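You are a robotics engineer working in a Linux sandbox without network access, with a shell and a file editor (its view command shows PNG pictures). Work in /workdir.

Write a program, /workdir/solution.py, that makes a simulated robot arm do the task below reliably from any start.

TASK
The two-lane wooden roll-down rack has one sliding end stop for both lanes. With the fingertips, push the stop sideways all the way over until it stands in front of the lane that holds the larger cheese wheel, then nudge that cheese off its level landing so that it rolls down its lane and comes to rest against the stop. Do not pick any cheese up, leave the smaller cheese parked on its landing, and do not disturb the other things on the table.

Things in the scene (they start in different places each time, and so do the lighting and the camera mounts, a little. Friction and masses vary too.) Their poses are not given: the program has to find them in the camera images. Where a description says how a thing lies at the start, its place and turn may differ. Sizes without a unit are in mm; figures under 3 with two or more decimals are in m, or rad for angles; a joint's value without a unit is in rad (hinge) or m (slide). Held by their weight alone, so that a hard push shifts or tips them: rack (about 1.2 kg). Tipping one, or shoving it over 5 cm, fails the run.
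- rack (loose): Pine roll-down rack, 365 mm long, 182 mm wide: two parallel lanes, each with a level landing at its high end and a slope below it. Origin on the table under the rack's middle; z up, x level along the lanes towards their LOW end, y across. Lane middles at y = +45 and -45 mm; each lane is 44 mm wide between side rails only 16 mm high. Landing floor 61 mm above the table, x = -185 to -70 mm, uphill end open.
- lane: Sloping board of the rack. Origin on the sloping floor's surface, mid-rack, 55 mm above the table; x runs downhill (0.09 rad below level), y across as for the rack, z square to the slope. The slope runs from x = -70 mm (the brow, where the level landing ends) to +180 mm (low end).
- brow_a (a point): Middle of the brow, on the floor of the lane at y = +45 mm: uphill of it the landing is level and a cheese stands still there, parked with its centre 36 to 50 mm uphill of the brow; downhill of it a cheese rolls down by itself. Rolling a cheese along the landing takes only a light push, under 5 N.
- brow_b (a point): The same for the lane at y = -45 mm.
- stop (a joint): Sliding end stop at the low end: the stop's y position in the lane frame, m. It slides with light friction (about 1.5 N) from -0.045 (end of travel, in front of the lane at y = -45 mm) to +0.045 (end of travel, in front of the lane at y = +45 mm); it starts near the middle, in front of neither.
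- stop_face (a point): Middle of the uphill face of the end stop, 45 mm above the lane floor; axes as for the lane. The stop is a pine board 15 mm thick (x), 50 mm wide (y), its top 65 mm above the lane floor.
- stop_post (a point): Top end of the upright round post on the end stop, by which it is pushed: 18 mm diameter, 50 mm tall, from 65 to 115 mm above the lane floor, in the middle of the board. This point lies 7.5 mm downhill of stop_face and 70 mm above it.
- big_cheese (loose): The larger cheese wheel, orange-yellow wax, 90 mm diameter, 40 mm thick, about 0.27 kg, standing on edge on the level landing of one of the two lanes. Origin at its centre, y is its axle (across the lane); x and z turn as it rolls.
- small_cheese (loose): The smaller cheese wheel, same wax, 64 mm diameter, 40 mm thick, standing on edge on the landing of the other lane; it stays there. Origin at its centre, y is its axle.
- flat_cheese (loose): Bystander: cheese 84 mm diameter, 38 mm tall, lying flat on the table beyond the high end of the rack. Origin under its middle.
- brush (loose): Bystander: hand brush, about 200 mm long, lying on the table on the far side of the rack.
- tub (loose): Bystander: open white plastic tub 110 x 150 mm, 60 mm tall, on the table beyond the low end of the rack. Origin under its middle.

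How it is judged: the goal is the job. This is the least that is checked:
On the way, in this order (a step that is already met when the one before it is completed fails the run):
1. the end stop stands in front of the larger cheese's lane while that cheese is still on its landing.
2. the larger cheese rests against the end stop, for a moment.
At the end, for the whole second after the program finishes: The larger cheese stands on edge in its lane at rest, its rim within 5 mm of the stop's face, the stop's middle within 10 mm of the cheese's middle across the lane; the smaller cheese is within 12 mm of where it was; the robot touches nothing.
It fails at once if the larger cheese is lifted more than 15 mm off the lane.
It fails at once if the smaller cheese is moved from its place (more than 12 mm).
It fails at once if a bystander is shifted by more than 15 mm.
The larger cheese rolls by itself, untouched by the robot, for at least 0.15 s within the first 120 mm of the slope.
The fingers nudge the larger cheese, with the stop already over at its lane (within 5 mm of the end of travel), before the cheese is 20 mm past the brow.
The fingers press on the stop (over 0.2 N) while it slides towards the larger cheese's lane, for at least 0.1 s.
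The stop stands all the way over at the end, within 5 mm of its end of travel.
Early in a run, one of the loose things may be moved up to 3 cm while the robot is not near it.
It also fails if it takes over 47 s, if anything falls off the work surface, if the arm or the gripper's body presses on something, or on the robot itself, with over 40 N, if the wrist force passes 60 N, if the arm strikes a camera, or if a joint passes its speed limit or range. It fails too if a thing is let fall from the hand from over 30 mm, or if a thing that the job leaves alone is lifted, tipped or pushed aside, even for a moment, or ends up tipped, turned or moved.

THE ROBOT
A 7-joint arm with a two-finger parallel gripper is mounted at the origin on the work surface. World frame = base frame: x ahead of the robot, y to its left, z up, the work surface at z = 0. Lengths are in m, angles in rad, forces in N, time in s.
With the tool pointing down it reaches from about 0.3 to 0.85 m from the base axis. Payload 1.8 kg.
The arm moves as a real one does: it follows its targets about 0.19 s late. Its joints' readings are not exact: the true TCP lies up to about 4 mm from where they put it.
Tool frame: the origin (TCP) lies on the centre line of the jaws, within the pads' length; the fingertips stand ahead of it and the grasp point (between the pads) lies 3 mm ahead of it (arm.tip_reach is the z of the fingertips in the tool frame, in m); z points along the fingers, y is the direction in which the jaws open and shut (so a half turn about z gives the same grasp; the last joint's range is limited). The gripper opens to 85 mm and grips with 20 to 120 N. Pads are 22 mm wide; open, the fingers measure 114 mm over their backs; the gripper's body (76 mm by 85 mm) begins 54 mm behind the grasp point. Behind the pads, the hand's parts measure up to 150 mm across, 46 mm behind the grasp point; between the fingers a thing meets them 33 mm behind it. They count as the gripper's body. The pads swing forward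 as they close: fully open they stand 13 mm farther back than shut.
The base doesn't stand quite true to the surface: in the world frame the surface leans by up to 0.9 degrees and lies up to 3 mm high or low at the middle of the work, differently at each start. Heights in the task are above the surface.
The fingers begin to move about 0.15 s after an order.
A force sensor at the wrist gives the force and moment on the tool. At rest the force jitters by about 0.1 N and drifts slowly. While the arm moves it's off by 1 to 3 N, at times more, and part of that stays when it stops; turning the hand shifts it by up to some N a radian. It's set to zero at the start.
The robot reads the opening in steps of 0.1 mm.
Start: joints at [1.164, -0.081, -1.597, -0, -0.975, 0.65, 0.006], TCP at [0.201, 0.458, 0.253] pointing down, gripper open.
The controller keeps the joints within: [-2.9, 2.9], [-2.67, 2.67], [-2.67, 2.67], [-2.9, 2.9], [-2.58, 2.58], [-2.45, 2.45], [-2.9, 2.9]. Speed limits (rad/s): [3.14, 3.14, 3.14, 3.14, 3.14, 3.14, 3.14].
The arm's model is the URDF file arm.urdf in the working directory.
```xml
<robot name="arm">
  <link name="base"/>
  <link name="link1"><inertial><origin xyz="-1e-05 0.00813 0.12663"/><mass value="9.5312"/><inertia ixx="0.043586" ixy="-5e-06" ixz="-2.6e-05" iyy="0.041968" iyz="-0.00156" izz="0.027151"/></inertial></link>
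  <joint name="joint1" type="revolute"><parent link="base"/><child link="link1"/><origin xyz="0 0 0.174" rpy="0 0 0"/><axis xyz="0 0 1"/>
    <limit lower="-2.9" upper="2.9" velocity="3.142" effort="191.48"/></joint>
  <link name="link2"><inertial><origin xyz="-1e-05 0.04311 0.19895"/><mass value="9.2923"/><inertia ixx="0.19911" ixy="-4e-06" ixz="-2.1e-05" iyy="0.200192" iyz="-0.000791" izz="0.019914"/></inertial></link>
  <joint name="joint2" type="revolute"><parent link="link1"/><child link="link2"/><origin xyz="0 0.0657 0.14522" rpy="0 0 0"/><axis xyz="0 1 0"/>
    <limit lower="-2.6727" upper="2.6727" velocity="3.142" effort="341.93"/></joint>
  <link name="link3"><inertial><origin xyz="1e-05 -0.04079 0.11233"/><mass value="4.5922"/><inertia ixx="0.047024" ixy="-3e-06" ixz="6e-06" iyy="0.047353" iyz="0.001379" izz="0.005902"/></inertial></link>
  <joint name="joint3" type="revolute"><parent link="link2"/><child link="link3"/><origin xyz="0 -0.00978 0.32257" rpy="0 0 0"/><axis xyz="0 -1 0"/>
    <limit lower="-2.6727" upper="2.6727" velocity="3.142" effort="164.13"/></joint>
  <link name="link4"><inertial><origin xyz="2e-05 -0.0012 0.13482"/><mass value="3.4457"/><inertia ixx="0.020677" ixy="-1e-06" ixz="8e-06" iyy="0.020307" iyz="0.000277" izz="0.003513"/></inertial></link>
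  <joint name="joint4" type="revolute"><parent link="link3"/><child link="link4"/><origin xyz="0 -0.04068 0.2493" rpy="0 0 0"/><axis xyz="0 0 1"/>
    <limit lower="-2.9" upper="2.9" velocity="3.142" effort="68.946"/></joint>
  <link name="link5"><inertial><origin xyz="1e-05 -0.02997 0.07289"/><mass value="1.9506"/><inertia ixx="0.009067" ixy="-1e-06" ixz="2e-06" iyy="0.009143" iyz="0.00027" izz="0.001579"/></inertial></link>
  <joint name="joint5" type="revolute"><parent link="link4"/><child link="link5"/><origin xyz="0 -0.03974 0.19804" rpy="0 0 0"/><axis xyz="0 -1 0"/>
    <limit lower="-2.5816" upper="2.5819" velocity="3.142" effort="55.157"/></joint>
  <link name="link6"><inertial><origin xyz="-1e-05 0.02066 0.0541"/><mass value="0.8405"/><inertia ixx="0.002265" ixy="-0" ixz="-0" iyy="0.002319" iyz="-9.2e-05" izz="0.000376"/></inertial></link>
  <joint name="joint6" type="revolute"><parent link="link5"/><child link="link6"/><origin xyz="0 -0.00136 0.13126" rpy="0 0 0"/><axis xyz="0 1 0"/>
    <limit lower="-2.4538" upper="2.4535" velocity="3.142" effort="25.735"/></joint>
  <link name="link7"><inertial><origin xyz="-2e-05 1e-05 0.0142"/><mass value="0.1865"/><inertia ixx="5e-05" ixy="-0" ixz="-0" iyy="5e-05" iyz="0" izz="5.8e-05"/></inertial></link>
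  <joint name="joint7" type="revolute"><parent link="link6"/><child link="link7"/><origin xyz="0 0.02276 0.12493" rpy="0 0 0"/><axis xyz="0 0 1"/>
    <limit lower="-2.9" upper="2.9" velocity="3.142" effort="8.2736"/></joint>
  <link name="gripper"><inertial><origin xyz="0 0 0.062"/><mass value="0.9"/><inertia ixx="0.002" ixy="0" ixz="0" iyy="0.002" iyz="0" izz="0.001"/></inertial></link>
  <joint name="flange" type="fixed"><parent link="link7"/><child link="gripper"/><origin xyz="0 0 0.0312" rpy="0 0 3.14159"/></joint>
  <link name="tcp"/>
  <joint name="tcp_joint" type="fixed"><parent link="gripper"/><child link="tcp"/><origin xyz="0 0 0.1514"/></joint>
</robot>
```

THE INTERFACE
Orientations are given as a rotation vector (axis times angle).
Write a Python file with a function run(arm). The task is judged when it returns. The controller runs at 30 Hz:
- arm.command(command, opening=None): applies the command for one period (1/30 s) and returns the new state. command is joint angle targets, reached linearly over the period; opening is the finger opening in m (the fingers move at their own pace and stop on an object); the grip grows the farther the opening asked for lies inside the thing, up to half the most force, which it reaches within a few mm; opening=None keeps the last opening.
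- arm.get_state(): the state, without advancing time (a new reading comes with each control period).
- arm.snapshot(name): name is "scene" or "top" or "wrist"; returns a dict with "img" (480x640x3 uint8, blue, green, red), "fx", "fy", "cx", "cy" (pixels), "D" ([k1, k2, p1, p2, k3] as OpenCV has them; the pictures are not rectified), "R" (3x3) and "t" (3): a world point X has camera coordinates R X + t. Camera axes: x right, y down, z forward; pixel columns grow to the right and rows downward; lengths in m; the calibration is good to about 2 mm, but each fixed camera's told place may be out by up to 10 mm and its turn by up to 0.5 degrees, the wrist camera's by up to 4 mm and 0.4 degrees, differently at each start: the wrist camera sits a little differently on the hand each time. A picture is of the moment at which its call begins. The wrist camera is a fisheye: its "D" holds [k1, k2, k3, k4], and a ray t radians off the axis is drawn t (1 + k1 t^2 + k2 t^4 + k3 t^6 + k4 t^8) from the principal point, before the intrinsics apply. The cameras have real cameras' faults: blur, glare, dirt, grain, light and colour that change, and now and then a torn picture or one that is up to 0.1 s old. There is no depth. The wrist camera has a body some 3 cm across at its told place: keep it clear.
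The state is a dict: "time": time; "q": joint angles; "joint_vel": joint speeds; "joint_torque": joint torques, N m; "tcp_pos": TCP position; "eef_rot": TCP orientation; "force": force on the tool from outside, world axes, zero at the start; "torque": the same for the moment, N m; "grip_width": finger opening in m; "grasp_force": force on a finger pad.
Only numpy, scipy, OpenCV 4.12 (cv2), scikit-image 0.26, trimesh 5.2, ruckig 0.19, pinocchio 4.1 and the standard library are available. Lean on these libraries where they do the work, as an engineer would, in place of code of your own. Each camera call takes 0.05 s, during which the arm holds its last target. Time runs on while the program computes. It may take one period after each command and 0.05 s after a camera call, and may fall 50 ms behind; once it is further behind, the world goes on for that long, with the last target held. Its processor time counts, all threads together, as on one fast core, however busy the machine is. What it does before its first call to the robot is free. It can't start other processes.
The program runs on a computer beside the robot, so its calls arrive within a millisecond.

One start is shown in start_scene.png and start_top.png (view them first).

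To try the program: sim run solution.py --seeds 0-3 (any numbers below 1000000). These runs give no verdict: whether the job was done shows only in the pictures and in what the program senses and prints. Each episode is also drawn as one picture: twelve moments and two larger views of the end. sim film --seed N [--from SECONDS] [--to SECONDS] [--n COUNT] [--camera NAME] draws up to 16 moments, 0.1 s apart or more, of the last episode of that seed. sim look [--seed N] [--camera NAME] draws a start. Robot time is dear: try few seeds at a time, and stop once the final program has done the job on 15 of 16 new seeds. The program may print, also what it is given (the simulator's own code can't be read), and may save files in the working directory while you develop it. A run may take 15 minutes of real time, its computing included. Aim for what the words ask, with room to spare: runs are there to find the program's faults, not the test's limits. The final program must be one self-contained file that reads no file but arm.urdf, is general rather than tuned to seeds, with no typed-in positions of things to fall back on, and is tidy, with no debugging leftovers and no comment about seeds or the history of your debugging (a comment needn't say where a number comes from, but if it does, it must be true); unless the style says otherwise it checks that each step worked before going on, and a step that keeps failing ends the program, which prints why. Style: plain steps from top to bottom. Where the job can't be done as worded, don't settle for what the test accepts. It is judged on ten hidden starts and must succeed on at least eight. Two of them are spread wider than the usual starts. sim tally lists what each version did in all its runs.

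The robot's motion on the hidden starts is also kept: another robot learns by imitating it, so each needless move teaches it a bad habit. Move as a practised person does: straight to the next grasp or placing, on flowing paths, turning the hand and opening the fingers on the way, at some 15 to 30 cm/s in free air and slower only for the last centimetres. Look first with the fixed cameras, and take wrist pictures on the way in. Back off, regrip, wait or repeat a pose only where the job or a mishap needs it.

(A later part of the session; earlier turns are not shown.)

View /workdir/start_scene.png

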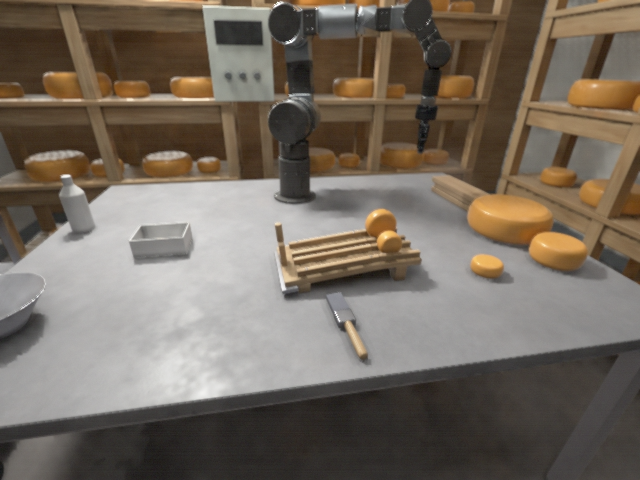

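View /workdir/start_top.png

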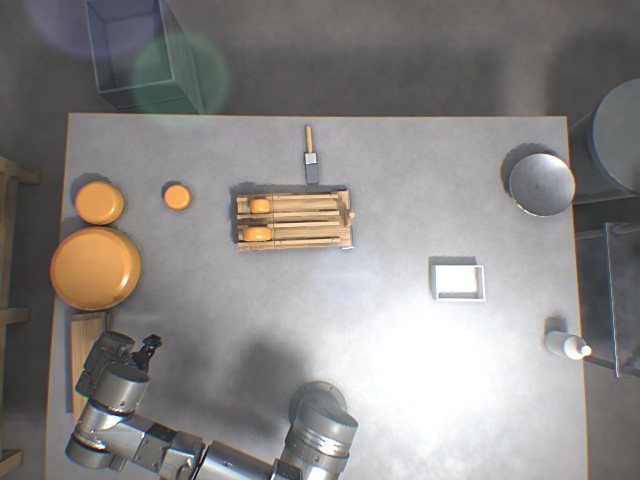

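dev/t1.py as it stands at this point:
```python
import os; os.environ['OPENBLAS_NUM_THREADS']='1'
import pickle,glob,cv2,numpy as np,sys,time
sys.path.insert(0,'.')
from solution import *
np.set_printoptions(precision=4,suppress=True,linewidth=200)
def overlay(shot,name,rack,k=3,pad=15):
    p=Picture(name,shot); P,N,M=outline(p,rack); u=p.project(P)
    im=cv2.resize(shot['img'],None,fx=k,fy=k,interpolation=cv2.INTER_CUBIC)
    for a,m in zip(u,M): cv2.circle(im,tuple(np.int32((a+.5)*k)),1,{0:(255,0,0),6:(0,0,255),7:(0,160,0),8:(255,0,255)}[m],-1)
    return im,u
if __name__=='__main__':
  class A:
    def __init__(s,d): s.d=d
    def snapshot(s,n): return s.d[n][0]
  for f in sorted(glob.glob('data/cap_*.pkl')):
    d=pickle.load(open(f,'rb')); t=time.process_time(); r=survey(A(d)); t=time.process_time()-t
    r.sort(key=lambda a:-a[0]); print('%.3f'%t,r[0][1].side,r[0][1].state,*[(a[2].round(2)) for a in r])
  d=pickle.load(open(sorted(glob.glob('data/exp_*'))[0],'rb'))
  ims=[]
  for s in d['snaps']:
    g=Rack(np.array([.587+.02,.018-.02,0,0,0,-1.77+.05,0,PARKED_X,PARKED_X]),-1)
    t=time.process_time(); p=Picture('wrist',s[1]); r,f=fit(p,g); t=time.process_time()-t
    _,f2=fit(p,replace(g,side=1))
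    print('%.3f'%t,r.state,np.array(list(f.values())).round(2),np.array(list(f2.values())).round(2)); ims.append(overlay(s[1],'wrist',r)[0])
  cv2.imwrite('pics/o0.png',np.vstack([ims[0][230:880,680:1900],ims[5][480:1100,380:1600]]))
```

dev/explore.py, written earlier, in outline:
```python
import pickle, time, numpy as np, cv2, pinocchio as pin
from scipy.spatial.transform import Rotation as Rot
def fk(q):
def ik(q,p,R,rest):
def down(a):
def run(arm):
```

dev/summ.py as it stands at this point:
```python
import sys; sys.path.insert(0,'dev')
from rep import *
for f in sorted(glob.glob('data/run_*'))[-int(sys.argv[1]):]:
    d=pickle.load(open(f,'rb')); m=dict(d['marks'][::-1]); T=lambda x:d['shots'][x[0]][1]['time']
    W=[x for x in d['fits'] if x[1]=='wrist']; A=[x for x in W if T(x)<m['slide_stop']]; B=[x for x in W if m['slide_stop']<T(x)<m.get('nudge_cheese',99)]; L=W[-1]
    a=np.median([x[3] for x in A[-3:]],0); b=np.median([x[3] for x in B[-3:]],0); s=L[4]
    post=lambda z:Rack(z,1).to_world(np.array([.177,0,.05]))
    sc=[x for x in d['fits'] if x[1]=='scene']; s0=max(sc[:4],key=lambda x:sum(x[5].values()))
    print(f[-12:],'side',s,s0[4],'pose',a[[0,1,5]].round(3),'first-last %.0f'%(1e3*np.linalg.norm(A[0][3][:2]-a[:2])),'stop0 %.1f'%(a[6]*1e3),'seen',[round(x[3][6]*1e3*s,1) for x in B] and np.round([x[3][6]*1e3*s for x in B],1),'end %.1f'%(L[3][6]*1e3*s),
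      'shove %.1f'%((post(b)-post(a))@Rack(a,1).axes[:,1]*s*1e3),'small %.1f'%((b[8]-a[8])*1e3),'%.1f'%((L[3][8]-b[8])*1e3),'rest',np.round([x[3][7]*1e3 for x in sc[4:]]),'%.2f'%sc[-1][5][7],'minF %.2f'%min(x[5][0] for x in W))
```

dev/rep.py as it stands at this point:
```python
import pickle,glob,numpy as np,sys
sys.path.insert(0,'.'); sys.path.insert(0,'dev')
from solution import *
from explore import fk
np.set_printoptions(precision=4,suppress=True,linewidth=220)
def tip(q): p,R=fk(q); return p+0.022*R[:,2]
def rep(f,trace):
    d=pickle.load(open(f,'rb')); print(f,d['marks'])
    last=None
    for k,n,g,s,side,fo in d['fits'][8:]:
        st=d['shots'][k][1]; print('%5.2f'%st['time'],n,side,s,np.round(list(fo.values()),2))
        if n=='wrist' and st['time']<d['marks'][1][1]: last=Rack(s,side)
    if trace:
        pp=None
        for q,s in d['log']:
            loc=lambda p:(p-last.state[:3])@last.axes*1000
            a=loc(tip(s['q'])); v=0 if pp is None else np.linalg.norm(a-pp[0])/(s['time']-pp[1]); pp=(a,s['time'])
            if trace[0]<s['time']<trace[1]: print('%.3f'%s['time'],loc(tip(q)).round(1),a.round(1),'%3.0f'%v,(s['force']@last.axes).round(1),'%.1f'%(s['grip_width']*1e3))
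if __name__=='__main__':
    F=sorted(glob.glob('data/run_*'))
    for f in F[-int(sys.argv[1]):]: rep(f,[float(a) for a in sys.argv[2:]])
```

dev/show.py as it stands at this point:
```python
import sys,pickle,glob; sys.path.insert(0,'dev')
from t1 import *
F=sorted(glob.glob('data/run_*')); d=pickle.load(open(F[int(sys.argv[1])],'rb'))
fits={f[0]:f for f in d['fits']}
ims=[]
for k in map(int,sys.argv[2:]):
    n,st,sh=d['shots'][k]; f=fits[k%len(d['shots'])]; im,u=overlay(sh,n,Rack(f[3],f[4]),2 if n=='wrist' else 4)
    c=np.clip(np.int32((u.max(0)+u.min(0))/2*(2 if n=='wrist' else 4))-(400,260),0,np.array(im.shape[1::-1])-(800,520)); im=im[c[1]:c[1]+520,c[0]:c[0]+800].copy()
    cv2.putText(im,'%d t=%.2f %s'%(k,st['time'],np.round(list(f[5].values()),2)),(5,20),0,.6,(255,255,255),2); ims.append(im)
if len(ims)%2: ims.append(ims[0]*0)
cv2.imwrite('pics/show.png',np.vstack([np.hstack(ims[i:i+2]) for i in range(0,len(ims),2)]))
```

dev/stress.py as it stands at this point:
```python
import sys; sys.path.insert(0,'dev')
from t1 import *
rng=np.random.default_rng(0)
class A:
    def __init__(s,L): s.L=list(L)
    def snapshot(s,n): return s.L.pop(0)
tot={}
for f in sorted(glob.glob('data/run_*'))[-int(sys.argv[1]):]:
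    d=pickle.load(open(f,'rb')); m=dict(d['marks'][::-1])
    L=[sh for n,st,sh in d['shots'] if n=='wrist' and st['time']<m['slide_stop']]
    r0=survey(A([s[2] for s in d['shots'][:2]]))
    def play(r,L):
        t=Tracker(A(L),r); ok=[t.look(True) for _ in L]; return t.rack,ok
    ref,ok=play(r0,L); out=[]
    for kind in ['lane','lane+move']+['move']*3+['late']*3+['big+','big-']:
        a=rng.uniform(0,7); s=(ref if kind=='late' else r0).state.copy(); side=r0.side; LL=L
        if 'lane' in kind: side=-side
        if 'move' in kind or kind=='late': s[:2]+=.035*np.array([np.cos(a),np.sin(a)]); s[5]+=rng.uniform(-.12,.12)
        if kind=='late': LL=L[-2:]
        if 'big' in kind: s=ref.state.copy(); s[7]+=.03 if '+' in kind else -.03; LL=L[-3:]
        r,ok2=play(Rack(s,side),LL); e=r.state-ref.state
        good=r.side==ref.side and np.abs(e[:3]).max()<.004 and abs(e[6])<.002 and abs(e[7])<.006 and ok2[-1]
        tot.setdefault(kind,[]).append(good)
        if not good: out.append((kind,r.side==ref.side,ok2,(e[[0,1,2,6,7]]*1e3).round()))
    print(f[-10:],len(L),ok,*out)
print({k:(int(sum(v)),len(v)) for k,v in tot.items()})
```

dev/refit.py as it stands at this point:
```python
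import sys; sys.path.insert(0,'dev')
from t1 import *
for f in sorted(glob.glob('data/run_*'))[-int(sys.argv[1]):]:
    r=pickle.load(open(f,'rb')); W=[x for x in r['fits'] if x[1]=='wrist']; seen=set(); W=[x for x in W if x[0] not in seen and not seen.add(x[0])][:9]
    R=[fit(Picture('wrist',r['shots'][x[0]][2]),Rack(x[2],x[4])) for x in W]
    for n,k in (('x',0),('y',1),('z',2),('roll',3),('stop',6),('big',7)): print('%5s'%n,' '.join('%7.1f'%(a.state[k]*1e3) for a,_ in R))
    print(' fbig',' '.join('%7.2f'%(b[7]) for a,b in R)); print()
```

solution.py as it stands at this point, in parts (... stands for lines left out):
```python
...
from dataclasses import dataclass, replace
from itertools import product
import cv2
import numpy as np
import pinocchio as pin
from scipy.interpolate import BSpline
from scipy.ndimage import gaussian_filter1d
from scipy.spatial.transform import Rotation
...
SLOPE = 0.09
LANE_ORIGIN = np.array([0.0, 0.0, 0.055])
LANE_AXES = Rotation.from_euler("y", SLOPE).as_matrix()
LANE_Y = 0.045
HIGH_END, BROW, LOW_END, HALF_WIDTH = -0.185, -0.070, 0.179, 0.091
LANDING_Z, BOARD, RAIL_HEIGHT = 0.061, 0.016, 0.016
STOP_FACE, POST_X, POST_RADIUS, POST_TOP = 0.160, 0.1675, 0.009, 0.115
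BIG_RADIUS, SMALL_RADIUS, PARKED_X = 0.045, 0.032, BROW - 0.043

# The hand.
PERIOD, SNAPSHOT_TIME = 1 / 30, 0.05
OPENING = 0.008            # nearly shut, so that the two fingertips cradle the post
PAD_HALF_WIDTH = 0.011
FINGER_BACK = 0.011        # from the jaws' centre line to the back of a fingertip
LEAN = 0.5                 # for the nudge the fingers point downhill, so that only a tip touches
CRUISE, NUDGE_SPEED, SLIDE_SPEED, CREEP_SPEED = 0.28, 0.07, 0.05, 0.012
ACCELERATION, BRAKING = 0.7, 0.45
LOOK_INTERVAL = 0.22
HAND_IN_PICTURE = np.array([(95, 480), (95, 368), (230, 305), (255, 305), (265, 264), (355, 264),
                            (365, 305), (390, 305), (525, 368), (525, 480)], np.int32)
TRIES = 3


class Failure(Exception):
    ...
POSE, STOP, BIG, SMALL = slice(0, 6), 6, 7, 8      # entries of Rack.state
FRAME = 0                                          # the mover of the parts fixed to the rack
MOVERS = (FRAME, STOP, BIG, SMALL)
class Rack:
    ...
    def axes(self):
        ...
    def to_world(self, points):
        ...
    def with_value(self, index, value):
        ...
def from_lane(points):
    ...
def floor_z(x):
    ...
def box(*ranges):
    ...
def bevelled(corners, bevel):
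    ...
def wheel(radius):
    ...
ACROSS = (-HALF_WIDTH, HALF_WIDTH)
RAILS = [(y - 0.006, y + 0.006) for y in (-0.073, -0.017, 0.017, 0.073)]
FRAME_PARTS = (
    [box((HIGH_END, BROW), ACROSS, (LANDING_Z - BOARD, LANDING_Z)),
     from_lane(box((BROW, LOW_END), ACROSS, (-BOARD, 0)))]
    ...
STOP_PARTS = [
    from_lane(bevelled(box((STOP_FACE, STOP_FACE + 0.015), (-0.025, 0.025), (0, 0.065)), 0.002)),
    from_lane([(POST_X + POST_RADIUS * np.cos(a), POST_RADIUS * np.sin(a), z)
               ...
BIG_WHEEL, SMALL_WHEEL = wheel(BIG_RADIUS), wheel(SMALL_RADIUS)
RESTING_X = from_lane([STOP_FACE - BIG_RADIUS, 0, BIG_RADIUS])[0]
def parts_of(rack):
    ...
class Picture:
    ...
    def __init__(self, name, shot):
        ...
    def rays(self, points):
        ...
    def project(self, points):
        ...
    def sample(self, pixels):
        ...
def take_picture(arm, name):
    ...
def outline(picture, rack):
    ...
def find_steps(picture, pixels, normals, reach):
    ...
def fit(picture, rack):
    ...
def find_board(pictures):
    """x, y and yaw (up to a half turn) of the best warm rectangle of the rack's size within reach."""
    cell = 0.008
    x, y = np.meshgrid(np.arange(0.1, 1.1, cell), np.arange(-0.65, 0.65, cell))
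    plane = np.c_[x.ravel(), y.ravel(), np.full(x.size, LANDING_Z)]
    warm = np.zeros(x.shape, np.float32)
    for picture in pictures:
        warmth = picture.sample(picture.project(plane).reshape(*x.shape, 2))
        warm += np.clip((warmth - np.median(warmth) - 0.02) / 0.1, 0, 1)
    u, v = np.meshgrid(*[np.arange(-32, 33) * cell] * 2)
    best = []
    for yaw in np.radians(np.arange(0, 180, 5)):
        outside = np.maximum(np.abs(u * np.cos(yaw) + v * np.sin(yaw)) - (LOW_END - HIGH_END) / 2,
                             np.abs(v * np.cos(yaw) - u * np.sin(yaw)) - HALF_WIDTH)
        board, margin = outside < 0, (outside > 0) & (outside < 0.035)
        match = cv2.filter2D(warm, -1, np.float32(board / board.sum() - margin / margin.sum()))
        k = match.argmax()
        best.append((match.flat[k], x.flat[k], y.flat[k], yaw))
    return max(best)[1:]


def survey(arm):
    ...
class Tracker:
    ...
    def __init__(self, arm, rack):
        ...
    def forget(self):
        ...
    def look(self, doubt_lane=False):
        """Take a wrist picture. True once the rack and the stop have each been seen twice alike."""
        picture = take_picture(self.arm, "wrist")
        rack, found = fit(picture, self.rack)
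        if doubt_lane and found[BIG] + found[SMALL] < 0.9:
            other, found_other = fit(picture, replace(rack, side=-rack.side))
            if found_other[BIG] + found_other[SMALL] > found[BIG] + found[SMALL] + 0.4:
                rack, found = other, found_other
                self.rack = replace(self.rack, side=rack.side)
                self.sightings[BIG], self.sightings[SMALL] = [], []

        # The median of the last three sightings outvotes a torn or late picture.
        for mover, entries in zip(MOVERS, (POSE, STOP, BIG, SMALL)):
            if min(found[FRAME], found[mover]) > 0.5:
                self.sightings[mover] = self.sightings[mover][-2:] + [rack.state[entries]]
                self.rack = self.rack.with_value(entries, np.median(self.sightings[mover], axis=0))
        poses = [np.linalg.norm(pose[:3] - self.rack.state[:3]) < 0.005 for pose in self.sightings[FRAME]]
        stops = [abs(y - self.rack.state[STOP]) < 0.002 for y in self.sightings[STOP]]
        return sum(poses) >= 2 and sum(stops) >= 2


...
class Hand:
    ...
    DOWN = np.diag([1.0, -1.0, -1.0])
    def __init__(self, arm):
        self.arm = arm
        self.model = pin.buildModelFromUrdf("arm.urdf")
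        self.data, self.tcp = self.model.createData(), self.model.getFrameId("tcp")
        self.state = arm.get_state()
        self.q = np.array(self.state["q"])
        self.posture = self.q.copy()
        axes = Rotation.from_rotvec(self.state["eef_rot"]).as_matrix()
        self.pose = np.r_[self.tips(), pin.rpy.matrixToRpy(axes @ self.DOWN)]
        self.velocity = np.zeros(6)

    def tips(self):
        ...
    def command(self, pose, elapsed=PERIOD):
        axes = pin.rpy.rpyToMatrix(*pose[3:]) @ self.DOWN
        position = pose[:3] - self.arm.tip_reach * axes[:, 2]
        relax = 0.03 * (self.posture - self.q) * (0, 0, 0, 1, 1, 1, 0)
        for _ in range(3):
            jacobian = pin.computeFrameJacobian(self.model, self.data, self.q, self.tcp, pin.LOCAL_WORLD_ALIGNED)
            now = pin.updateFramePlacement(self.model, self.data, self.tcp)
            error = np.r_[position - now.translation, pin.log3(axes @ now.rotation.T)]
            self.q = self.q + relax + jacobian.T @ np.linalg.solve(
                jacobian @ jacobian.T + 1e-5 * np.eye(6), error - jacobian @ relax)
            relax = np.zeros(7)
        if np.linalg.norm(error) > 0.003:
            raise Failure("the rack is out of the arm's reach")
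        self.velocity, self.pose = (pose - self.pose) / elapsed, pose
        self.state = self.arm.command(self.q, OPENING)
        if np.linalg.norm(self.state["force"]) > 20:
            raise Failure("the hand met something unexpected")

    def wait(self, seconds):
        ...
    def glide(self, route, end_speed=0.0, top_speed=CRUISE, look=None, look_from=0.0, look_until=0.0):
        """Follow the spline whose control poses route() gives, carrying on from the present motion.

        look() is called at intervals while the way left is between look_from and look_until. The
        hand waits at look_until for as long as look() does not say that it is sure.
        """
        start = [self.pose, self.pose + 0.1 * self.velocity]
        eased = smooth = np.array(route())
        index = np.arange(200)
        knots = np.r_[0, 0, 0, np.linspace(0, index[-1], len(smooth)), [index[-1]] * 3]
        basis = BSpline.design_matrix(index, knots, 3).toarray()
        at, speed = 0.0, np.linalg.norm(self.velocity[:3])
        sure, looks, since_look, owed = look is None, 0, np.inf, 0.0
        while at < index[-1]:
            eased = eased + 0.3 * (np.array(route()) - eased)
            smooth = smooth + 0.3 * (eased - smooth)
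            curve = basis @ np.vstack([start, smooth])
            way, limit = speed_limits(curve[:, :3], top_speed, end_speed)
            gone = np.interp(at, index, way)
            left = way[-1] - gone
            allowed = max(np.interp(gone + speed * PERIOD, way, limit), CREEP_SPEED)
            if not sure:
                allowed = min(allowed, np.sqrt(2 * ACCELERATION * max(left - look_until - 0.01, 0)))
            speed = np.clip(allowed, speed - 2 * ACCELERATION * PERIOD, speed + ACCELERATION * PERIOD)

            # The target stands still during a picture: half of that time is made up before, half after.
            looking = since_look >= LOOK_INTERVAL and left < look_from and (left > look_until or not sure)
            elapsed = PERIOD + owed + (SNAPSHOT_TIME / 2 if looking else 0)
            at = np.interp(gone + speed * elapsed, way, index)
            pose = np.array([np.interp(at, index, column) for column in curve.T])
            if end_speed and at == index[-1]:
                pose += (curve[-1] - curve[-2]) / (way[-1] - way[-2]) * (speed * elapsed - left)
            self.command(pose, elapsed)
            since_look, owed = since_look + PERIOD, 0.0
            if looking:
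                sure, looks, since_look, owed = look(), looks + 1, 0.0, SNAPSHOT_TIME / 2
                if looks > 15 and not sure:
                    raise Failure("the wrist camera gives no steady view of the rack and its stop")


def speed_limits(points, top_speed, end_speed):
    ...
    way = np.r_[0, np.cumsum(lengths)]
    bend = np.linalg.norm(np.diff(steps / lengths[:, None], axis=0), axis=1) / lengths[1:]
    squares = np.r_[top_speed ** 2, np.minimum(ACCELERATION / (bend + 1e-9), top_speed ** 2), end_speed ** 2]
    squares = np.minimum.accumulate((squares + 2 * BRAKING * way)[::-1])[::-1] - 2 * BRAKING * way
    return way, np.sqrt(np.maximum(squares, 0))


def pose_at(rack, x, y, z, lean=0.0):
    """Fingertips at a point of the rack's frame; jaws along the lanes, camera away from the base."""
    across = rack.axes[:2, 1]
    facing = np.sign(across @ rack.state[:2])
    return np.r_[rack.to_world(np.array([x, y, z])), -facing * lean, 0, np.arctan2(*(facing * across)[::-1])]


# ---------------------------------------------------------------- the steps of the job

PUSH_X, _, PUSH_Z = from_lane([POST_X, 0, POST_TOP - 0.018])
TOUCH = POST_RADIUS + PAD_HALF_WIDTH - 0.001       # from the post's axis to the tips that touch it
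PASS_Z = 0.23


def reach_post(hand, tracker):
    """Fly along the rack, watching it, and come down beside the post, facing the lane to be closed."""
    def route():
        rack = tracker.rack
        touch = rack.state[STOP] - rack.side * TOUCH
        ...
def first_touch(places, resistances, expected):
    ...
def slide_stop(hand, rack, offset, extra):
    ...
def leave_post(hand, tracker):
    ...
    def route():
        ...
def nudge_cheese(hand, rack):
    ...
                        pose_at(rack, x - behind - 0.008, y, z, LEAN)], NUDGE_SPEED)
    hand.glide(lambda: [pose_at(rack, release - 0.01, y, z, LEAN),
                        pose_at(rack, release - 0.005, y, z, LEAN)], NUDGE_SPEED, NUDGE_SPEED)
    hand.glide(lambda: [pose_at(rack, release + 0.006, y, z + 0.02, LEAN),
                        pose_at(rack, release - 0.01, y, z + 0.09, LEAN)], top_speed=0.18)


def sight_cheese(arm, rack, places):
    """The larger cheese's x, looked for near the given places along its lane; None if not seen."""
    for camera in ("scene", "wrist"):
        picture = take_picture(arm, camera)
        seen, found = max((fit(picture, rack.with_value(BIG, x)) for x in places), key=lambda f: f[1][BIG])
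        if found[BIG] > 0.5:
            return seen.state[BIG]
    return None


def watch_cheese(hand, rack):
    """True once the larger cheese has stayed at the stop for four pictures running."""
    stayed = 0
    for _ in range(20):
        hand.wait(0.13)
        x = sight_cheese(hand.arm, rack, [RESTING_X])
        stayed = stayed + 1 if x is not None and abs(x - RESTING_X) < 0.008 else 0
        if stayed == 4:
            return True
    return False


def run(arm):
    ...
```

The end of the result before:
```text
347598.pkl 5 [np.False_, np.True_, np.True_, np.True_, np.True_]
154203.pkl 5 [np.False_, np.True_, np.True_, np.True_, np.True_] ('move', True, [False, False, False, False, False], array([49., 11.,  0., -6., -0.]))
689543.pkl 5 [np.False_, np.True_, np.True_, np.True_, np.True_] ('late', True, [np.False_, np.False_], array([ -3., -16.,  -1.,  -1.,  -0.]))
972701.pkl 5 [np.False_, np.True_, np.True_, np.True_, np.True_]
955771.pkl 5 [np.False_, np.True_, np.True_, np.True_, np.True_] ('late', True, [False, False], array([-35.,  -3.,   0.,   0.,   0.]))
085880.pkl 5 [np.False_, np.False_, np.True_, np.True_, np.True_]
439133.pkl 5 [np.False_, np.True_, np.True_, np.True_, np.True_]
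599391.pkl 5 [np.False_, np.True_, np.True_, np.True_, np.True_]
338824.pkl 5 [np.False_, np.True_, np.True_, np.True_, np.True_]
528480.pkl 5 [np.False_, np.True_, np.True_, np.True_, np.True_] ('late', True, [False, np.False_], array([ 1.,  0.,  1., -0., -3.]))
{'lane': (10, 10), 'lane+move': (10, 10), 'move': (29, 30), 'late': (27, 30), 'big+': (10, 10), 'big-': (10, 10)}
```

```bash
cd /workdir; python3 - <<'E'
s=open('solution.py').read()
def rep(a,b):
    global s
    assert s.count(a)==1,(a,s.count(a)); s=s.replace(a,b)
rep('''        """Take a wrist picture. True once the rack and the stop have each been seen twice alike."""
        picture = take_picture(self.arm, "wrist")
        rack, found = fit(picture, self.rack)
''','''        """Take a wrist picture. True if it bears out an earlier one and the stop's place is known."""
        picture = take_picture(self.arm, "wrist")
        fits = []
        for shift in ((0, 0), (0.025, 0), (-0.025, 0), (0, 0.025), (0, -0.025)):    # it may have been moved
            fits.append(fit(picture, self.rack.with_value(slice(0, 2), self.rack.state[:2] + shift)))
            if fits[-1][1][FRAME] > 0.75:
                break
        rack, found = max(fits, key=lambda f: f[1][FRAME])
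        if found[FRAME] < 0.55:
            return False

''')
rep("if min(found[FRAME], found[mover]) > 0.5:","if found[mover] > 0.5:")
rep("return sum(poses) >= 2 and sum(stops) >= 2","return poses[-1] and sum(poses) >= 2 and sum(stops) >= 2")
rep("self.rack.state[:3]) < 0.005","self.rack.state[:3]) < 0.008")
open('solution.py','w').write(s)
E
sed -i 's/ok=\[t.look(True)/ok=[int(t.look(True))/' dev/stress.py; python3 dev/stress.py 10; sed -i 's/default_rng(0)/default_rng(1)/' dev/stress.py;  python3 dev/stress.py 10 | tail -11
```

```text
347598.pkl 5 [0, 1, 1, 1, 1]
154203.pkl 5 [0, 1, 1, 1, 1]
689543.pkl 5 [0, 1, 1, 1, 1]
972701.pkl 5 [0, 1, 1, 1, 1]
955771.pkl 5 [0, 1, 1, 1, 1]
085880.pkl 5 [0, 0, 1, 1, 1]
439133.pkl 5 [0, 1, 1, 1, 1]
599391.pkl 5 [0, 1, 1, 1, 1]
338824.pkl 5 [0, 1, 1, 1, 1]
528480.pkl 5 [0, 1, 1, 1, 1]
{'lane': (10, 10), 'lane+move': (10, 10), 'move': (30, 30), 'late': (30, 30), 'big+': (10, 10), 'big-': (10, 10)}
347598.pkl 5 [0, 1, 1, 1, 1]
154203.pkl 5 [0, 1, 1, 1, 1]
689543.pkl 5 [0, 1, 1, 1, 1]
972701.pkl 5 [0, 1, 1, 1, 1]
955771.pkl 5 [0, 1, 1, 1, 1]
085880.pkl 5 [0, 0, 1, 1, 1]
439133.pkl 5 [0, 1, 1, 1, 1]
599391.pkl 5 [0, 1, 1, 1, 1]
338824.pkl 5 [0, 1, 1, 1, 1]
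528480.pkl 5 [0, 1, 1, 1, 1]
{'lane': (10, 10), 'lane+move': (10, 10), 'move': (30, 30), 'late': (30, 30), 'big+': (10, 10), 'big-': (10, 10)}
```

```bash
cd /workdir; cat > dev/blind.py <<'E'
import sys; sys.path.insert(0,'dev')
from t1 import *
class A:
    def __init__(s,d,blank=None): s.d=d; s.b=blank
    def snapshot(s,n):
        x=dict(s.d[n][0])
        if n==s.b: x['img']=np.full_like(x['img'],250)
        return x
for f in sorted(glob.glob('data/cap_*.pkl')):
    d=pickle.load(open(f,'rb')); r=survey(A(d)); o=[]
    for b in ('top','scene'):
        try: q=survey(A(d,b)); o.append((q.side==r.side,((q.state-r.state)[[0,1,5]]*1e3).round()))
        except Failure as e: o.append(str(e))
    print(o)
E
python3 dev/blind.py
cat > dev/kin.py <<'E'
import sys; sys.path.insert(0,'dev')
from t1 import *
from explore import fk
class A:
    tip_reach=.022
    def __init__(s): s.q=np.array([1.164,-.081,-1.597,0,-.975,.65,.006]); s.Q=[]
    def get_state(s): p,R=fk(s.q); return dict(q=s.q,tcp_pos=p,eef_rot=Rotation.from_matrix(R).as_rotvec(),force=np.zeros(3))
    def command(s,q,o): s.q=q.copy(); s.Q.append(s.q); return s.get_state()
class T:
    def forget(s): pass
    def look(s,doubt_lane=0): return True
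for x,y,yaw,side in product((.36,.74),(-.2,.25),(-2.15,-1.0),(1,-1)):
    a=A(); t=T(); t.rack=Rack(np.array([x,y,0,0,0,yaw,0,PARKED_X,PARKED_X,0,0]),side); h=Hand(a)
    try:
        reach_post(h,t); slide_stop(h,t.rack,0,.002); leave_post(h,t); nudge_cheese(h,t.rack); e=''
    except Failure as f: e=f
    Q=np.array(a.Q); P=np.array([(fk(q)[0]+.022*fk(q)[1][:,2]-t.rack.state[:3])@t.rack.axes for q in Q])
    print(x,y,yaw,side,'%.1fs'%(len(Q)/30),'vmax %.2f'%(abs(np.diff(Q,axis=0)).max()*30),Q.min(0).round(1),Q.max(0).round(1),e)
E
python3 dev/kin.py
cat solution.py dev/wrap_tail.py > dev/fault.py; cat >> dev/fault.py <<'E'
_ss=slide_stop; _nc=nudge_cheese; _sv=survey; _n=[0,0]
def survey(arm):
    r=_sv(arm); r.state[:2]+=(0.022,-0.022); return r
def slide_stop(h,r,o,extra):
    _n[0]+=1; return _ss(h,r,o,-0.008 if _n[0]==1 else extra)
def nudge_cheese(h,r):
    global BROW
    _n[1]+=1
    if _n[1]>1: return _nc(h,r)
    b=BROW; BROW=-0.16; _nc(h,r.with_value(BIG,r.state[BIG]-0.03)); BROW=b
E
sim run dev/fault.py --seeds 11; python3 dev/summ.py 1
```

```text
[(True, array([ 5., -6.,  6.])), (True, array([-10.,  15., -12.]))]
['the fixed cameras do not show the rack', (True, array([ 9., -2., -6.]))]
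[(True, array([ 22.,   7., -11.])), (True, array([ -5.,  -3., -13.]))]
['the fixed cameras do not show the rack', (True, array([  4.,   1., -11.]))]
['the fixed cameras do not show the rack', (True, array([-0.,  2., -7.]))]
['the fixed cameras do not show the rack', (True, array([ -2.,   5., -26.]))]
['the fixed cameras do not show the rack', (True, array([-5.,  0., -9.]))]
['the fixed cameras do not show the rack', (True, array([ 0., -6., -1.]))]
['the fixed cameras do not show the rack', (True, array([ -9.,  -1., -22.]))]
['the fixed cameras do not show the rack', (False, array([-0., -2., 15.]))]
['the fixed cameras do not show the rack', (True, array([ -6.,  -1., -26.]))]
[(True, array([ 3., -4.,  4.])), (True, array([  -9.,   10., 3099.]))]
[(True, array([ 2., -3., 11.])), (True, array([-5.,  7., -7.]))]
['the fixed cameras do not show the rack', (True, array([  5.,   1., -13.]))]
[(True, array([ 5., -4., 15.])), (True, array([ -8.,   8., -21.]))]
['the fixed cameras do not show the rack', (True, array([ -2.,   4., -12.]))]
0.36 -0.2 -2.15 1 8.8s vmax 1.84 [-1.  -0.8 -2.1 -0.4 -1.2  0.6 -0.4] [ 1.2  0.3 -1.5  0.  -0.8  0.9  0.8] 
0.36 -0.2 -2.15 -1 9.0s vmax 1.96 [-0.9 -0.7 -2.  -0.4 -1.2  0.5 -0.4] [ 1.2  0.2 -1.6  0.  -0.9  0.8  0.9] 
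0.36 -0.2 -1.0 1 9.1s vmax 2.75 [-0.7 -1.  -2.6 -0.5 -1.3  0.4 -1.3] [ 1.2  0.2 -1.5  0.  -0.8  0.8  0.2] 
0.36 -0.2 -1.0 -1 9.0s vmax 3.49 [-0.7 -1.6 -2.8 -0.5 -1.5  0.4 -1.3] [ 1.2  0.2 -1.5  0.  -0.8  0.8  0.1] 
0.36 0.25 -2.15 1 7.3s vmax 3.45 [ 0.3 -0.9 -2.3 -0.1 -1.2  0.5  0. ] [ 1.2  0.9 -0.7  0.  -0.8  1.3  1.3] 
0.36 0.25 -2.15 -1 7.5s vmax 2.16 [ 0.3 -0.9 -2.3 -0.1 -1.1  0.5  0. ] [ 1.2  0.8 -0.8  0.  -0.8  1.2  1.4] 
0.36 0.25 -1.0 1 7.5s vmax 1.65 [ 0.2 -0.5 -1.9 -0.4 -1.1  0.5 -0.4] [ 1.3  0.4 -1.4  0.  -0.9  0.8  0.7] 
0.36 0.25 -1.0 -1 7.5s vmax 1.84 [ 0.2 -0.3 -1.9 -0.4 -1.   0.5 -0.4] [ 1.4  0.2 -1.6  0.  -0.9  0.8  0.9] 
0.74 -0.2 -2.15 1 6.4s vmax 7.00 [-0.5 -0.2 -1.7 -0.3 -1.   0.6  0. ] [ 1.2  1.3  0.  -0.  -0.1  1.8  0.4] the rack is out of the arm's reach
0.74 -0.2 -2.15 -1 7.2s vmax 4.86 [-0.5 -0.2 -1.7 -0.4 -1.   0.6 -0. ] [ 1.2  1.4  0.   0.  -0.   2.   0.6] the rack is out of the arm's reach
0.74 -0.2 -1.0 1 4.3s vmax 2.95 [-0.4 -0.3 -1.8 -0.  -1.1  0.6 -1. ] [1.2 1.4 0.  0.  0.1 1.9 0. ] the rack is out of the arm's reach
0.74 -0.2 -1.0 -1 3.4s vmax 6.97 [-0.3 -0.2 -1.7  0.  -1.   0.6 -0.9] [ 1.2  1.3  0.   0.  -0.3  1.6  0. ] the rack is out of the arm's reach
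0.74 0.25 -2.15 1 5.2s vmax 5.47 [ 0.1 -0.1 -1.6 -0.2 -1.   0.6  0. ] [ 1.2  1.3  0.   0.  -0.4  1.7  0.9] the rack is out of the arm's reach
0.74 0.25 -2.15 -1 5.6s vmax 14.04 [ 0.1 -0.1 -1.6 -0.2 -1.   0.5  0. ] [1.2 1.4 0.1 0.  0.1 2.2 1. ] the rack is out of the arm's reach
0.74 0.25 -1.0 1 8.5s vmax 1.21 [ 0.1 -0.1 -1.6 -0.5 -1.1  0.6 -0.5] [ 1.2  1.3 -0.   0.  -0.6  1.2  0.2] 
0.74 0.25 -1.0 -1 2.6s vmax 3.85 [ 0.2 -0.1 -1.6 -0.  -1.   0.7 -0.4] [1.2 1.3 0.  0.  0.  1.8 0. ] the rack is out of the arm's reach
seed 11: ran (16.41 s, 0.09 s of it while the program computed)
  peaks (forces smoothed over 0.04 s; joint_speed as a share of its limit): {'wrist_N': 3.33, 'joint_speed': 0.31}
  printed:
    touch-expected 6.0 -23:0.8 -22:0.8 -21:1.4 -18:0.6 -15:0.3 -12:0.3 -9:0.1 -7:0.4 -5:0.4 -3:0.8 -1:1.1 1:0.7 2:0.9 4:0.9 5:0.9 7:0.2 7:2.9 9:2.5 11:2.2
    Done: the larger cheese rests against the stop.
    /workdir/data/run_1799216173460748443.pkl [('reach_post', 0.19), ('slide_stop', 3.77), ('leave_post', 5.24), ('reach_post', 6.69), ('slide_stop', 8.53), ('leave_post', 9.36), ('nudge_cheese', 10.81), ('watch_cheese', 13.14)]
seed 11 drawn, picture: /workdir/pics/film_29_11.png
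1 run
60748443.pkl side 1 1 pose [ 0.586 -0.065 -1.81 ] first-last 3 stop0 -7.1 seen [36.7 35.9 36.8 36.7 36.8 37.  37.4 39.  38.1 43.9 43.1 43.8] end 38.6 shove 4.5 small 2.3 -1.6 rest [109. 109. 117. 116. 115. 115. 111. 111.] 0.03 minF 0.48
```

```bash
cd /workdir; python3 dev/rep.py 1 | tail -22; python3 dev/show.py -1 -3 -4
```

View /workdir/pics/show.png

```text
 7.36 wrist 1 [ 0.5862 -0.0644 -0.0053  0.0112 -0.0028 -1.8095  0.039  -0.1185 -0.1071 -0.0004 -0.0002] [0.91 0.76 0.59 0.74]
 7.67 wrist 1 [ 0.5867 -0.0639 -0.006   0.0036 -0.0036 -1.8082  0.0381 -0.1177 -0.1088 -0.0002 -0.    ] [0.98 0.87 0.7  0.59]
10.12 wrist 1 [ 0.5891 -0.0633 -0.0044 -0.0048  0.0002 -1.7983  0.0439 -0.1195 -0.1062  0.0003 -0.0003] [0.9  0.86 0.64 0.87]
10.44 wrist 1 [ 0.588  -0.0643 -0.0053 -0.0101  0.0009 -1.7972  0.0431 -0.118  -0.1074  0.0003 -0.0001] [0.98 0.75 0.65 0.66]
10.76 wrist 1 [ 0.5876 -0.0642 -0.0024 -0.0054  0.0068 -1.7968  0.0438 -0.1239 -0.1053 -0.0002 -0.    ] [0.9  0.97 0.19 0.14]
13.28 scene 1 [ 0.6001 -0.072  -0.0041  0.0043  0.0026 -1.7879  0.0368  0.1089 -0.1081 -0.     -0.0001] [0.76 0.75 0.03 0.4 ]
13.32 wrist 1 [ 0.5894 -0.0643 -0.0023 -0.0022  0.0036 -1.7788  0.0382  0.1214 -0.1085  0.0003  0.    ] [0.56 0.6  0.56 0.14]
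13.51 scene 1 [ 0.6    -0.072  -0.0041  0.0044  0.0028 -1.7878  0.0368  0.1091 -0.1081 -0.     -0.0001] [0.76 0.75 0.03 0.4 ]
13.56 wrist 1 [ 0.5901 -0.0642 -0.0019 -0.0023  0.0038 -1.7796  0.0379  0.1184 -0.109   0.0003  0.    ] [0.48 0.65 0.53 0.14]
13.74 scene 1 [ 0.6002 -0.072  -0.0041  0.0043  0.0034 -1.7883  0.0366  0.1165 -0.1081  0.     -0.0001] [0.77 0.76 0.08 0.4 ]
13.79 wrist 1 [ 0.5885 -0.0638 -0.0014 -0.0037  0.004  -1.7816  0.0397  0.1246 -0.1077  0.0004  0.    ] [0.61 0.75 0.43 0.11]
13.97 scene 1 [ 0.6003 -0.072  -0.0041  0.0042  0.0033 -1.7877  0.0364  0.1163 -0.1082  0.     -0.0001] [0.76 0.76 0.08 0.4 ]
14.03 wrist 1 [ 0.5882 -0.0641 -0.0026 -0.0048  0.0009 -1.7875  0.0405  0.1248 -0.1075  0.0004  0.    ] [0.7  0.59 0.33 0.17]
14.21 scene 1 [ 0.5975 -0.0715 -0.0037  0.0053  0.003  -1.7888  0.0394  0.1149 -0.1081  0.     -0.0001] [0.8  0.79 0.03 0.53]
14.26 wrist 1 [ 0.5887 -0.0645 -0.0042 -0.0043  0.0051 -1.7818  0.0391  0.1226 -0.1078  0.0003  0.    ] [0.54 0.75 0.51 0.17]
14.44 scene 1 [ 0.6003 -0.072  -0.0041  0.0039  0.003  -1.7882  0.0365  0.1155 -0.1081  0.     -0.0001] [0.75 0.75 0.07 0.38]
14.49 wrist 1 [ 0.5882 -0.0643 -0.0037 -0.006   0.0049 -1.778   0.0387  0.1253 -0.1077  0.0003  0.    ] [0.52 0.65 0.55 0.14]
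14.68 scene 1 [ 0.6001 -0.072  -0.0041  0.0042  0.003  -1.7876  0.0366  0.1107 -0.1081 -0.     -0.0001] [0.77 0.76 0.03 0.4 ]
14.72 wrist 1 [ 0.5887 -0.0644 -0.0038 -0.0046  0.0043 -1.7794  0.0386  0.1237 -0.108   0.0003  0.    ] [0.55 0.65 0.56 0.17]
14.91 scene 1 [ 0.6002 -0.072  -0.0041  0.0043  0.0028 -1.7878  0.0367  0.1108 -0.1081 -0.     -0.0001] [0.76 0.75 0.03 0.4 ]
14.96 wrist 1 [ 0.5885 -0.0646 -0.0044 -0.0048  0.005  -1.7793  0.0386  0.1241 -0.1079  0.0003  0.    ] [0.51 0.67 0.58 0.17]
15.01 wrist 1 [ 0.5889 -0.0643 -0.0029 -0.004   0.0034 -1.7788  0.0386  0.1236 -0.1078  0.0003  0.    ] [0.54 0.67 0.55 0.14]
```

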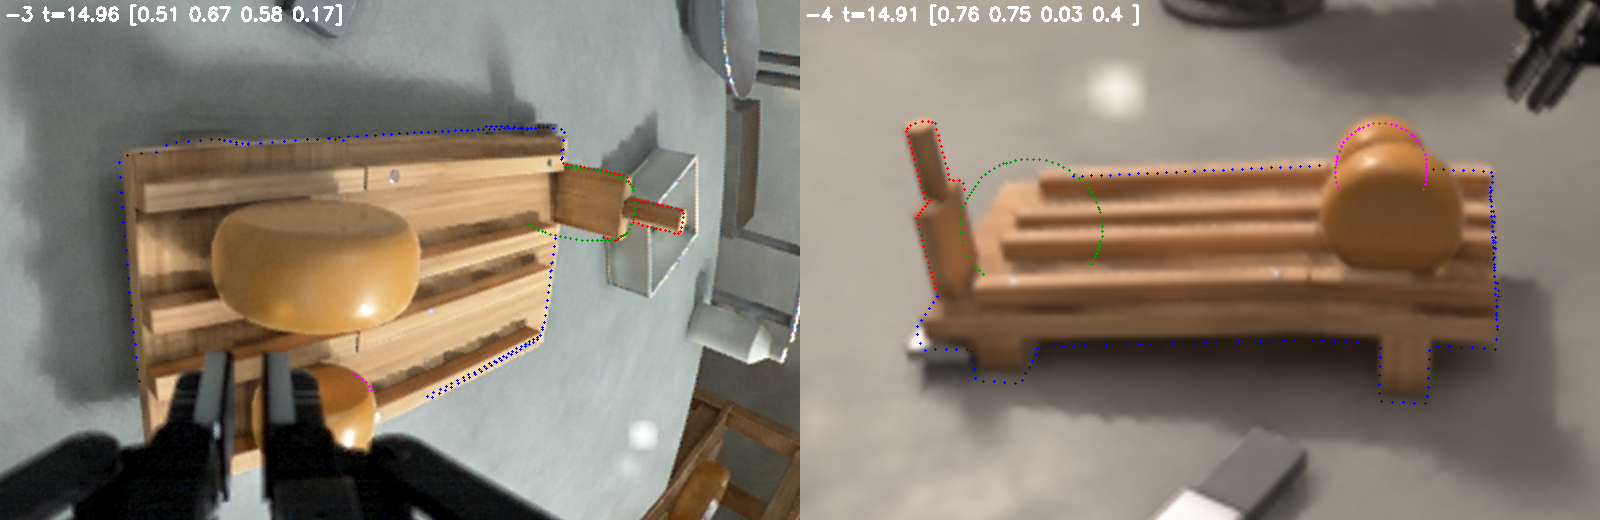

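```bash
cd /workdir; sed -i 's/for camera in ("scene", "wrist"):/for camera in ("scene", "top"):/' solution.py; cat > dev/fp.py <<'E'
import sys; sys.path.insert(0,'dev')
from t1 import *
for f in sorted(glob.glob('data/run_*'))[-7:]:
    d=pickle.load(open(f,'rb')); m=dict(d['marks']); W=[x for x in d['fits'] if x[1]=='wrist' and d['shots'][x[0]][1]['time']<m['nudge_cheese']][-2]; r=Rack(W[3],W[4])
    for n in ('scene','top'):
        S=[s[2] for s in d['shots'] if s[0]==n]; o=[]
        for sh in (S[0],S[-1]):
            p=Picture(n,sh); a,b=fit(p,r.with_value(BIG,RESTING_X)); c,e=max((fit(p,r.with_value(BIG,x)) for x in np.linspace(PARKED_X-.02,RESTING_X,10)),key=lambda f:f[1][BIG]); o+=['%.2f@%.0f (scan %.2f@%.0f)'%(b[BIG],a.state[BIG]*1e3,e[BIG],c.state[BIG]*1e3)]
        print(n,o,end=' ')
    print()
for f in sorted(glob.glob('data/cap_*.pkl')):
    d=pickle.load(open(f,'rb')); P=[Picture(n,d[n][0]) for n in ('scene','top')]
    print(np.round(find_board(P),2),np.round(find_board(P[:1]),2),np.round(find_board(P[1:]),2))
E
python3 dev/fp.py
```

```text
scene ['0.23@134 (scan 0.88@-121)', '0.87@120 (scan 0.87@120)'] top ['0.51@115 (scan 0.71@-122)', '0.84@118 (scan 0.84@118)'] 
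scene ['0.08@116 (scan 0.82@-112)', '0.67@121 (scan 0.67@121)'] top ['0.18@136 (scan 0.57@-103)', '0.52@129 (scan 0.52@129)'] 
scene ['0.23@134 (scan 0.70@-107)', '0.84@120 (scan 0.84@120)'] top ['0.21@135 (scan 0.64@-103)', '0.67@119 (scan 0.67@119)'] 
scene ['0.17@137 (scan 1.00@-117)', '1.00@118 (scan 1.00@118)'] top ['0.42@134 (scan 0.63@-109)', '0.63@117 (scan 0.63@117)'] 
scene ['0.10@123 (scan 0.70@-114)', '0.85@119 (scan 0.85@118)'] top ['0.34@124 (scan 0.81@-117)', '0.41@120 (scan 0.41@120)'] 
scene ['0.08@128 (scan 0.58@-107)', '0.92@120 (scan 0.92@120)'] top ['0.18@119 (scan 0.59@-106)', '0.46@119 (scan 0.46@119)'] 
scene ['0.21@113 (scan 0.47@-117)', '0.05@111 (scan 0.52@-119)'] top ['0.19@117 (scan 0.32@-112)', '0.28@139 (scan 0.28@139)'] 
[0.64 0.07 1.75] [0.67 0.06 1.75] [0.64 0.08 1.75]
[0.58 0.03 1.31] [0.56 0.64 3.05] [0.58 0.03 1.31]
[ 0.55 -0.06  1.57] [ 0.62 -0.05  1.57] [ 0.55 -0.06  1.57]
[0.6  0.02 1.4 ] [0.1  0.65 0.  ] [0.6  0.02 1.4 ]
[0.49 0.02 1.31] [0.1  0.65 3.05] [0.49 0.01 1.31]
[0.44 0.09 1.48] [0.12 0.65 3.05] [0.44 0.09 1.48]
[0.52 0.01 1.48] [0.13 0.65 3.05] [0.52 0.01 1.48]
[0.55 0.05 1.4 ] [0.1  0.65 3.05] [0.54 0.05 1.4 ]
[0.57 0.14 1.75] [0.67 0.61 0.35] [0.57 0.14 1.75]
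[0.57 0.05 1.57] [0.17 0.65 3.05] [0.57 0.05 1.66]
[0.57 0.05 1.48] [0.6  0.65 3.05] [0.57 0.05 1.4 ]
[ 0.59 -0.06  1.4 ] [ 0.59 -0.07  1.57] [ 0.59 -0.06  1.31]
[ 0.58 -0.    1.4 ] [ 0.63 -0.02  1.57] [ 0.58 -0.    1.4 ]
[0.58 0.1  1.48] [0.1  0.65 0.  ] [0.58 0.1  1.48]
[ 0.61 -0.01  1.31] [ 0.67 -0.03  1.4 ] [ 0.61 -0.    1.31]
[0.58 0.05 1.75] [0.56 0.14 2.97] [0.58 0.05 1.75]
```

```bash
cd /workdir; python3 - <<'E'
s=open('solution.py').read()
def rep(a,b):
    global s
    assert s.count(a)==1,(a,s.count(a)); s=s.replace(a,b)
a=s.index("def sight_cheese"); b=s.index("def watch_cheese")
s=s[:a]+'''def sight_cheese(arm, rack, places):
    """The larger cheese's x, looked for near the given places along its lane; None if not seen.

    The scene camera sees the lane from the side. From uphill, the stop looks too much like a cheese.
    """
    picture = take_picture(arm, "scene")
    seen, found = max((fit(picture, rack.with_value(BIG, x)) for x in places), key=lambda f: f[1][BIG])
    return seen.state[BIG] if found[BIG] > 0.4 else None


'''+s[b:]
rep('''    u, v = np.meshgrid(*[np.arange(-32''','''    in_reach = (np.hypot(x, y) > 0.3) & (np.hypot(x, y) < 0.85) & (np.abs(y) < 0.4)
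    u, v = np.meshgrid(*[np.arange(-32''')
rep("k = match.argmax()","k = np.where(in_reach, match, -1).argmax()")
rep("of the rack's size within reach","of the rack's size ahead of the arm")
a=s.index("def pose_at("); b=s.index("# ---------------------------------------------------------------- the steps")
s=s[:a]+'''def pose_at(rack, x, y, z, lean=0.0):
    """Fingertips at a point of the rack's frame; jaws along the lanes, camera away from the base.

    Near the limit of the arm's reach the fingers also point outwards, which spares the elbow.
    """
    across = rack.axes[:2, 1]
    facing = np.sign(across @ rack.state[:2])
    wrist = rack.to_world(np.array([x - HAND_LENGTH * np.sin(lean), y, z]))
    outwards = np.clip((np.hypot(*wrist[:2]) - EASY_REACH) / HAND_LENGTH, 0, 0.5)
    return np.r_[rack.to_world(np.array([x, y, z])),
                 -facing * lean, -outwards, np.arctan2(*(facing * across)[::-1])]


'''+s[b:]
rep("PAD_HALF_WIDTH = 0.011\n","HAND_LENGTH = 0.33         # from the wrist joint to the fingertips\nEASY_REACH = 0.80          # of the wrist joint, from the base axis\nPAD_HALF_WIDTH = 0.011\n")
rep("        self.velocity = np.zeros(6)\n","        self.velocity, self.joint_speed = np.zeros(6), 0.0\n")
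rep("        relax = 0.03 *","        before, relax = self.q, 0.03 *")
rep("        self.velocity, self.pose =","        self.joint_speed = np.abs(self.q - before).max() / elapsed\n        self.velocity, self.pose =")
rep("            if not sure:\n                allowed","            if self.joint_speed > JOINT_SPEED / 2:\n                allowed = min(allowed, speed * JOINT_SPEED / self.joint_speed)\n            if not sure:\n                allowed")
rep("ACCELERATION, BRAKING = 0.7, 0.45","ACCELERATION, BRAKING, JOINT_SPEED = 0.7, 0.45, 1.6")
open('solution.py','w').write(s)
E
python3 dev/blind.py | cut -c1-60; sed -i 's/product((.36,.74),(-.2,.25),(-2.15,-1.0),(1,-1))/product((.38,.72),(-.14,.22),(-2.0,-1.14),(1,-1))/' dev/kin.py; python3 dev/kin.py
```

```text
[(True, array([ 5., -6.,  6.])), (True, array([-10.,  15., -
['the fixed cameras do not show the rack', (True, array([ 9.
[(True, array([ 22.,   7., -11.])), (True, array([ -5.,  -3.
[(True, array([14.,  0., 83.])), (True, array([  4.,   1., -
[(True, array([ 1., -2., 17.])), (True, array([-0.,  2., -7.
[(False, array([88., -4., 74.])), (True, array([ -2.,   5., 
[(True, array([ 3., -0.,  8.])), (True, array([-5.,  0., -9.
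[(True, array([ 0.,  2., 14.])), (True, array([ 0., -6., -1.
['the fixed cameras do not show the rack', (True, array([ -9
['the fixed cameras do not show the rack', (False, array([-0
[(True, array([ 2., -0., 14.])), (True, array([ -6.,  -1., -
[(True, array([ 3., -4.,  4.])), (True, array([  -9.,   10.,
[(True, array([ 2., -3., 11.])), (True, array([-5.,  7., -7.
[(True, array([ 33.,  -4., -33.])), (True, array([  5.,   1.
[(True, array([ 5., -4., 15.])), (True, array([ -8.,   8., -
['the fixed cameras do not show the rack', (True, array([ -2
0.38 -0.14 -2.0 1 8.6s vmax 1.77 [-0.8 -0.8 -2.1 -0.4 -1.2  0.6 -0.4] [ 1.2  0.3 -1.5  0.  -0.8  0.9  0.8] 
0.38 -0.14 -2.0 -1 8.8s vmax 1.99 [-0.8 -0.6 -2.  -0.3 -1.1  0.5 -0.4] [ 1.2  0.1 -1.6  0.  -0.9  0.9  0.9] 
0.38 -0.14 -1.14 1 8.9s vmax 2.22 [-0.7 -0.8 -2.4 -0.5 -1.2  0.5 -1.1] [ 1.2  0.1 -1.6  0.  -0.8  0.7  0.4] 
0.38 -0.14 -1.14 -1 8.8s vmax 2.89 [-0.6 -1.  -2.6 -0.5 -1.3  0.4 -1.1] [ 1.2  0.1 -1.5  0.  -0.8  0.7  0.4] 
0.38 0.22 -2.0 1 7.4s vmax 2.43 [ 0.2 -0.8 -2.3 -0.2 -1.2  0.5  0. ] [ 1.2  0.9 -0.8  0.  -0.8  1.2  1.2] 
0.38 0.22 -2.0 -1 7.7s vmax 1.95 [ 0.1 -0.8 -2.3 -0.2 -1.1  0.5  0. ] [ 1.2  0.8 -0.9  0.  -0.8  1.2  1.3] 
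0.38 0.22 -1.14 1 7.6s vmax 1.63 [ 0.1 -0.5 -2.  -0.4 -1.1  0.5 -0.3] [ 1.2  0.4 -1.4  0.  -0.9  0.9  0.8] 
0.38 0.22 -1.14 -1 7.7s vmax 1.83 [ 0.1 -0.3 -1.9 -0.4 -1.   0.5 -0.3] [ 1.3  0.2 -1.6  0.  -0.9  0.8  0.9] 
0.72 -0.14 -2.0 1 9.1s vmax 1.01 [-0.4 -0.2 -1.7 -0.6 -1.   0.6 -0. ] [ 1.2  1.2 -0.3 -0.  -0.8  1.   0.8] 
0.72 -0.14 -2.0 -1 9.4s vmax 1.37 [-0.4 -0.2 -1.7 -0.5 -1.   0.6 -0. ] [ 1.2  1.1 -0.4  0.  -0.8  1.   0.7] 
0.72 -0.14 -1.14 1 9.3s vmax 1.67 [-0.4 -0.3 -1.8 -0.5 -1.3  0.3 -0.8] [ 1.2  1.2 -0.2  0.1 -0.7  1.   0.1] 
0.72 -0.14 -1.14 -1 9.4s vmax 1.72 [-0.5 -0.2 -1.7 -0.5 -1.2  0.3 -0.9] [ 1.2  1.  -0.4  0.2 -0.7  0.9  0.1] 
0.72 0.22 -2.0 1 5.6s vmax 5.42 [ 0.1 -0.1 -1.6 -0.7 -1.   0.6  0. ] [ 1.2  1.5  0.1  0.  -0.1  1.8  1. ] the rack is out of the arm's reach
0.72 0.22 -2.0 -1 6.2s vmax 3.47 [ 0.1 -0.1 -1.6 -0.6 -1.   0.5  0. ] [1.2 1.4 0.  0.  0.  1.9 1.1] the rack is out of the arm's reach
0.72 0.22 -1.14 1 8.4s vmax 0.99 [ 0.1 -0.1 -1.6 -0.5 -1.   0.6 -0.4] [ 1.2  1.1 -0.3  0.  -0.8  0.9  0.4] 
0.72 0.22 -1.14 -1 8.6s vmax 1.12 [ 0.1 -0.1 -1.6 -0.5 -1.1  0.6 -0.4] [ 1.2  0.9 -0.5  0.  -0.7  0.9  0.4]
```

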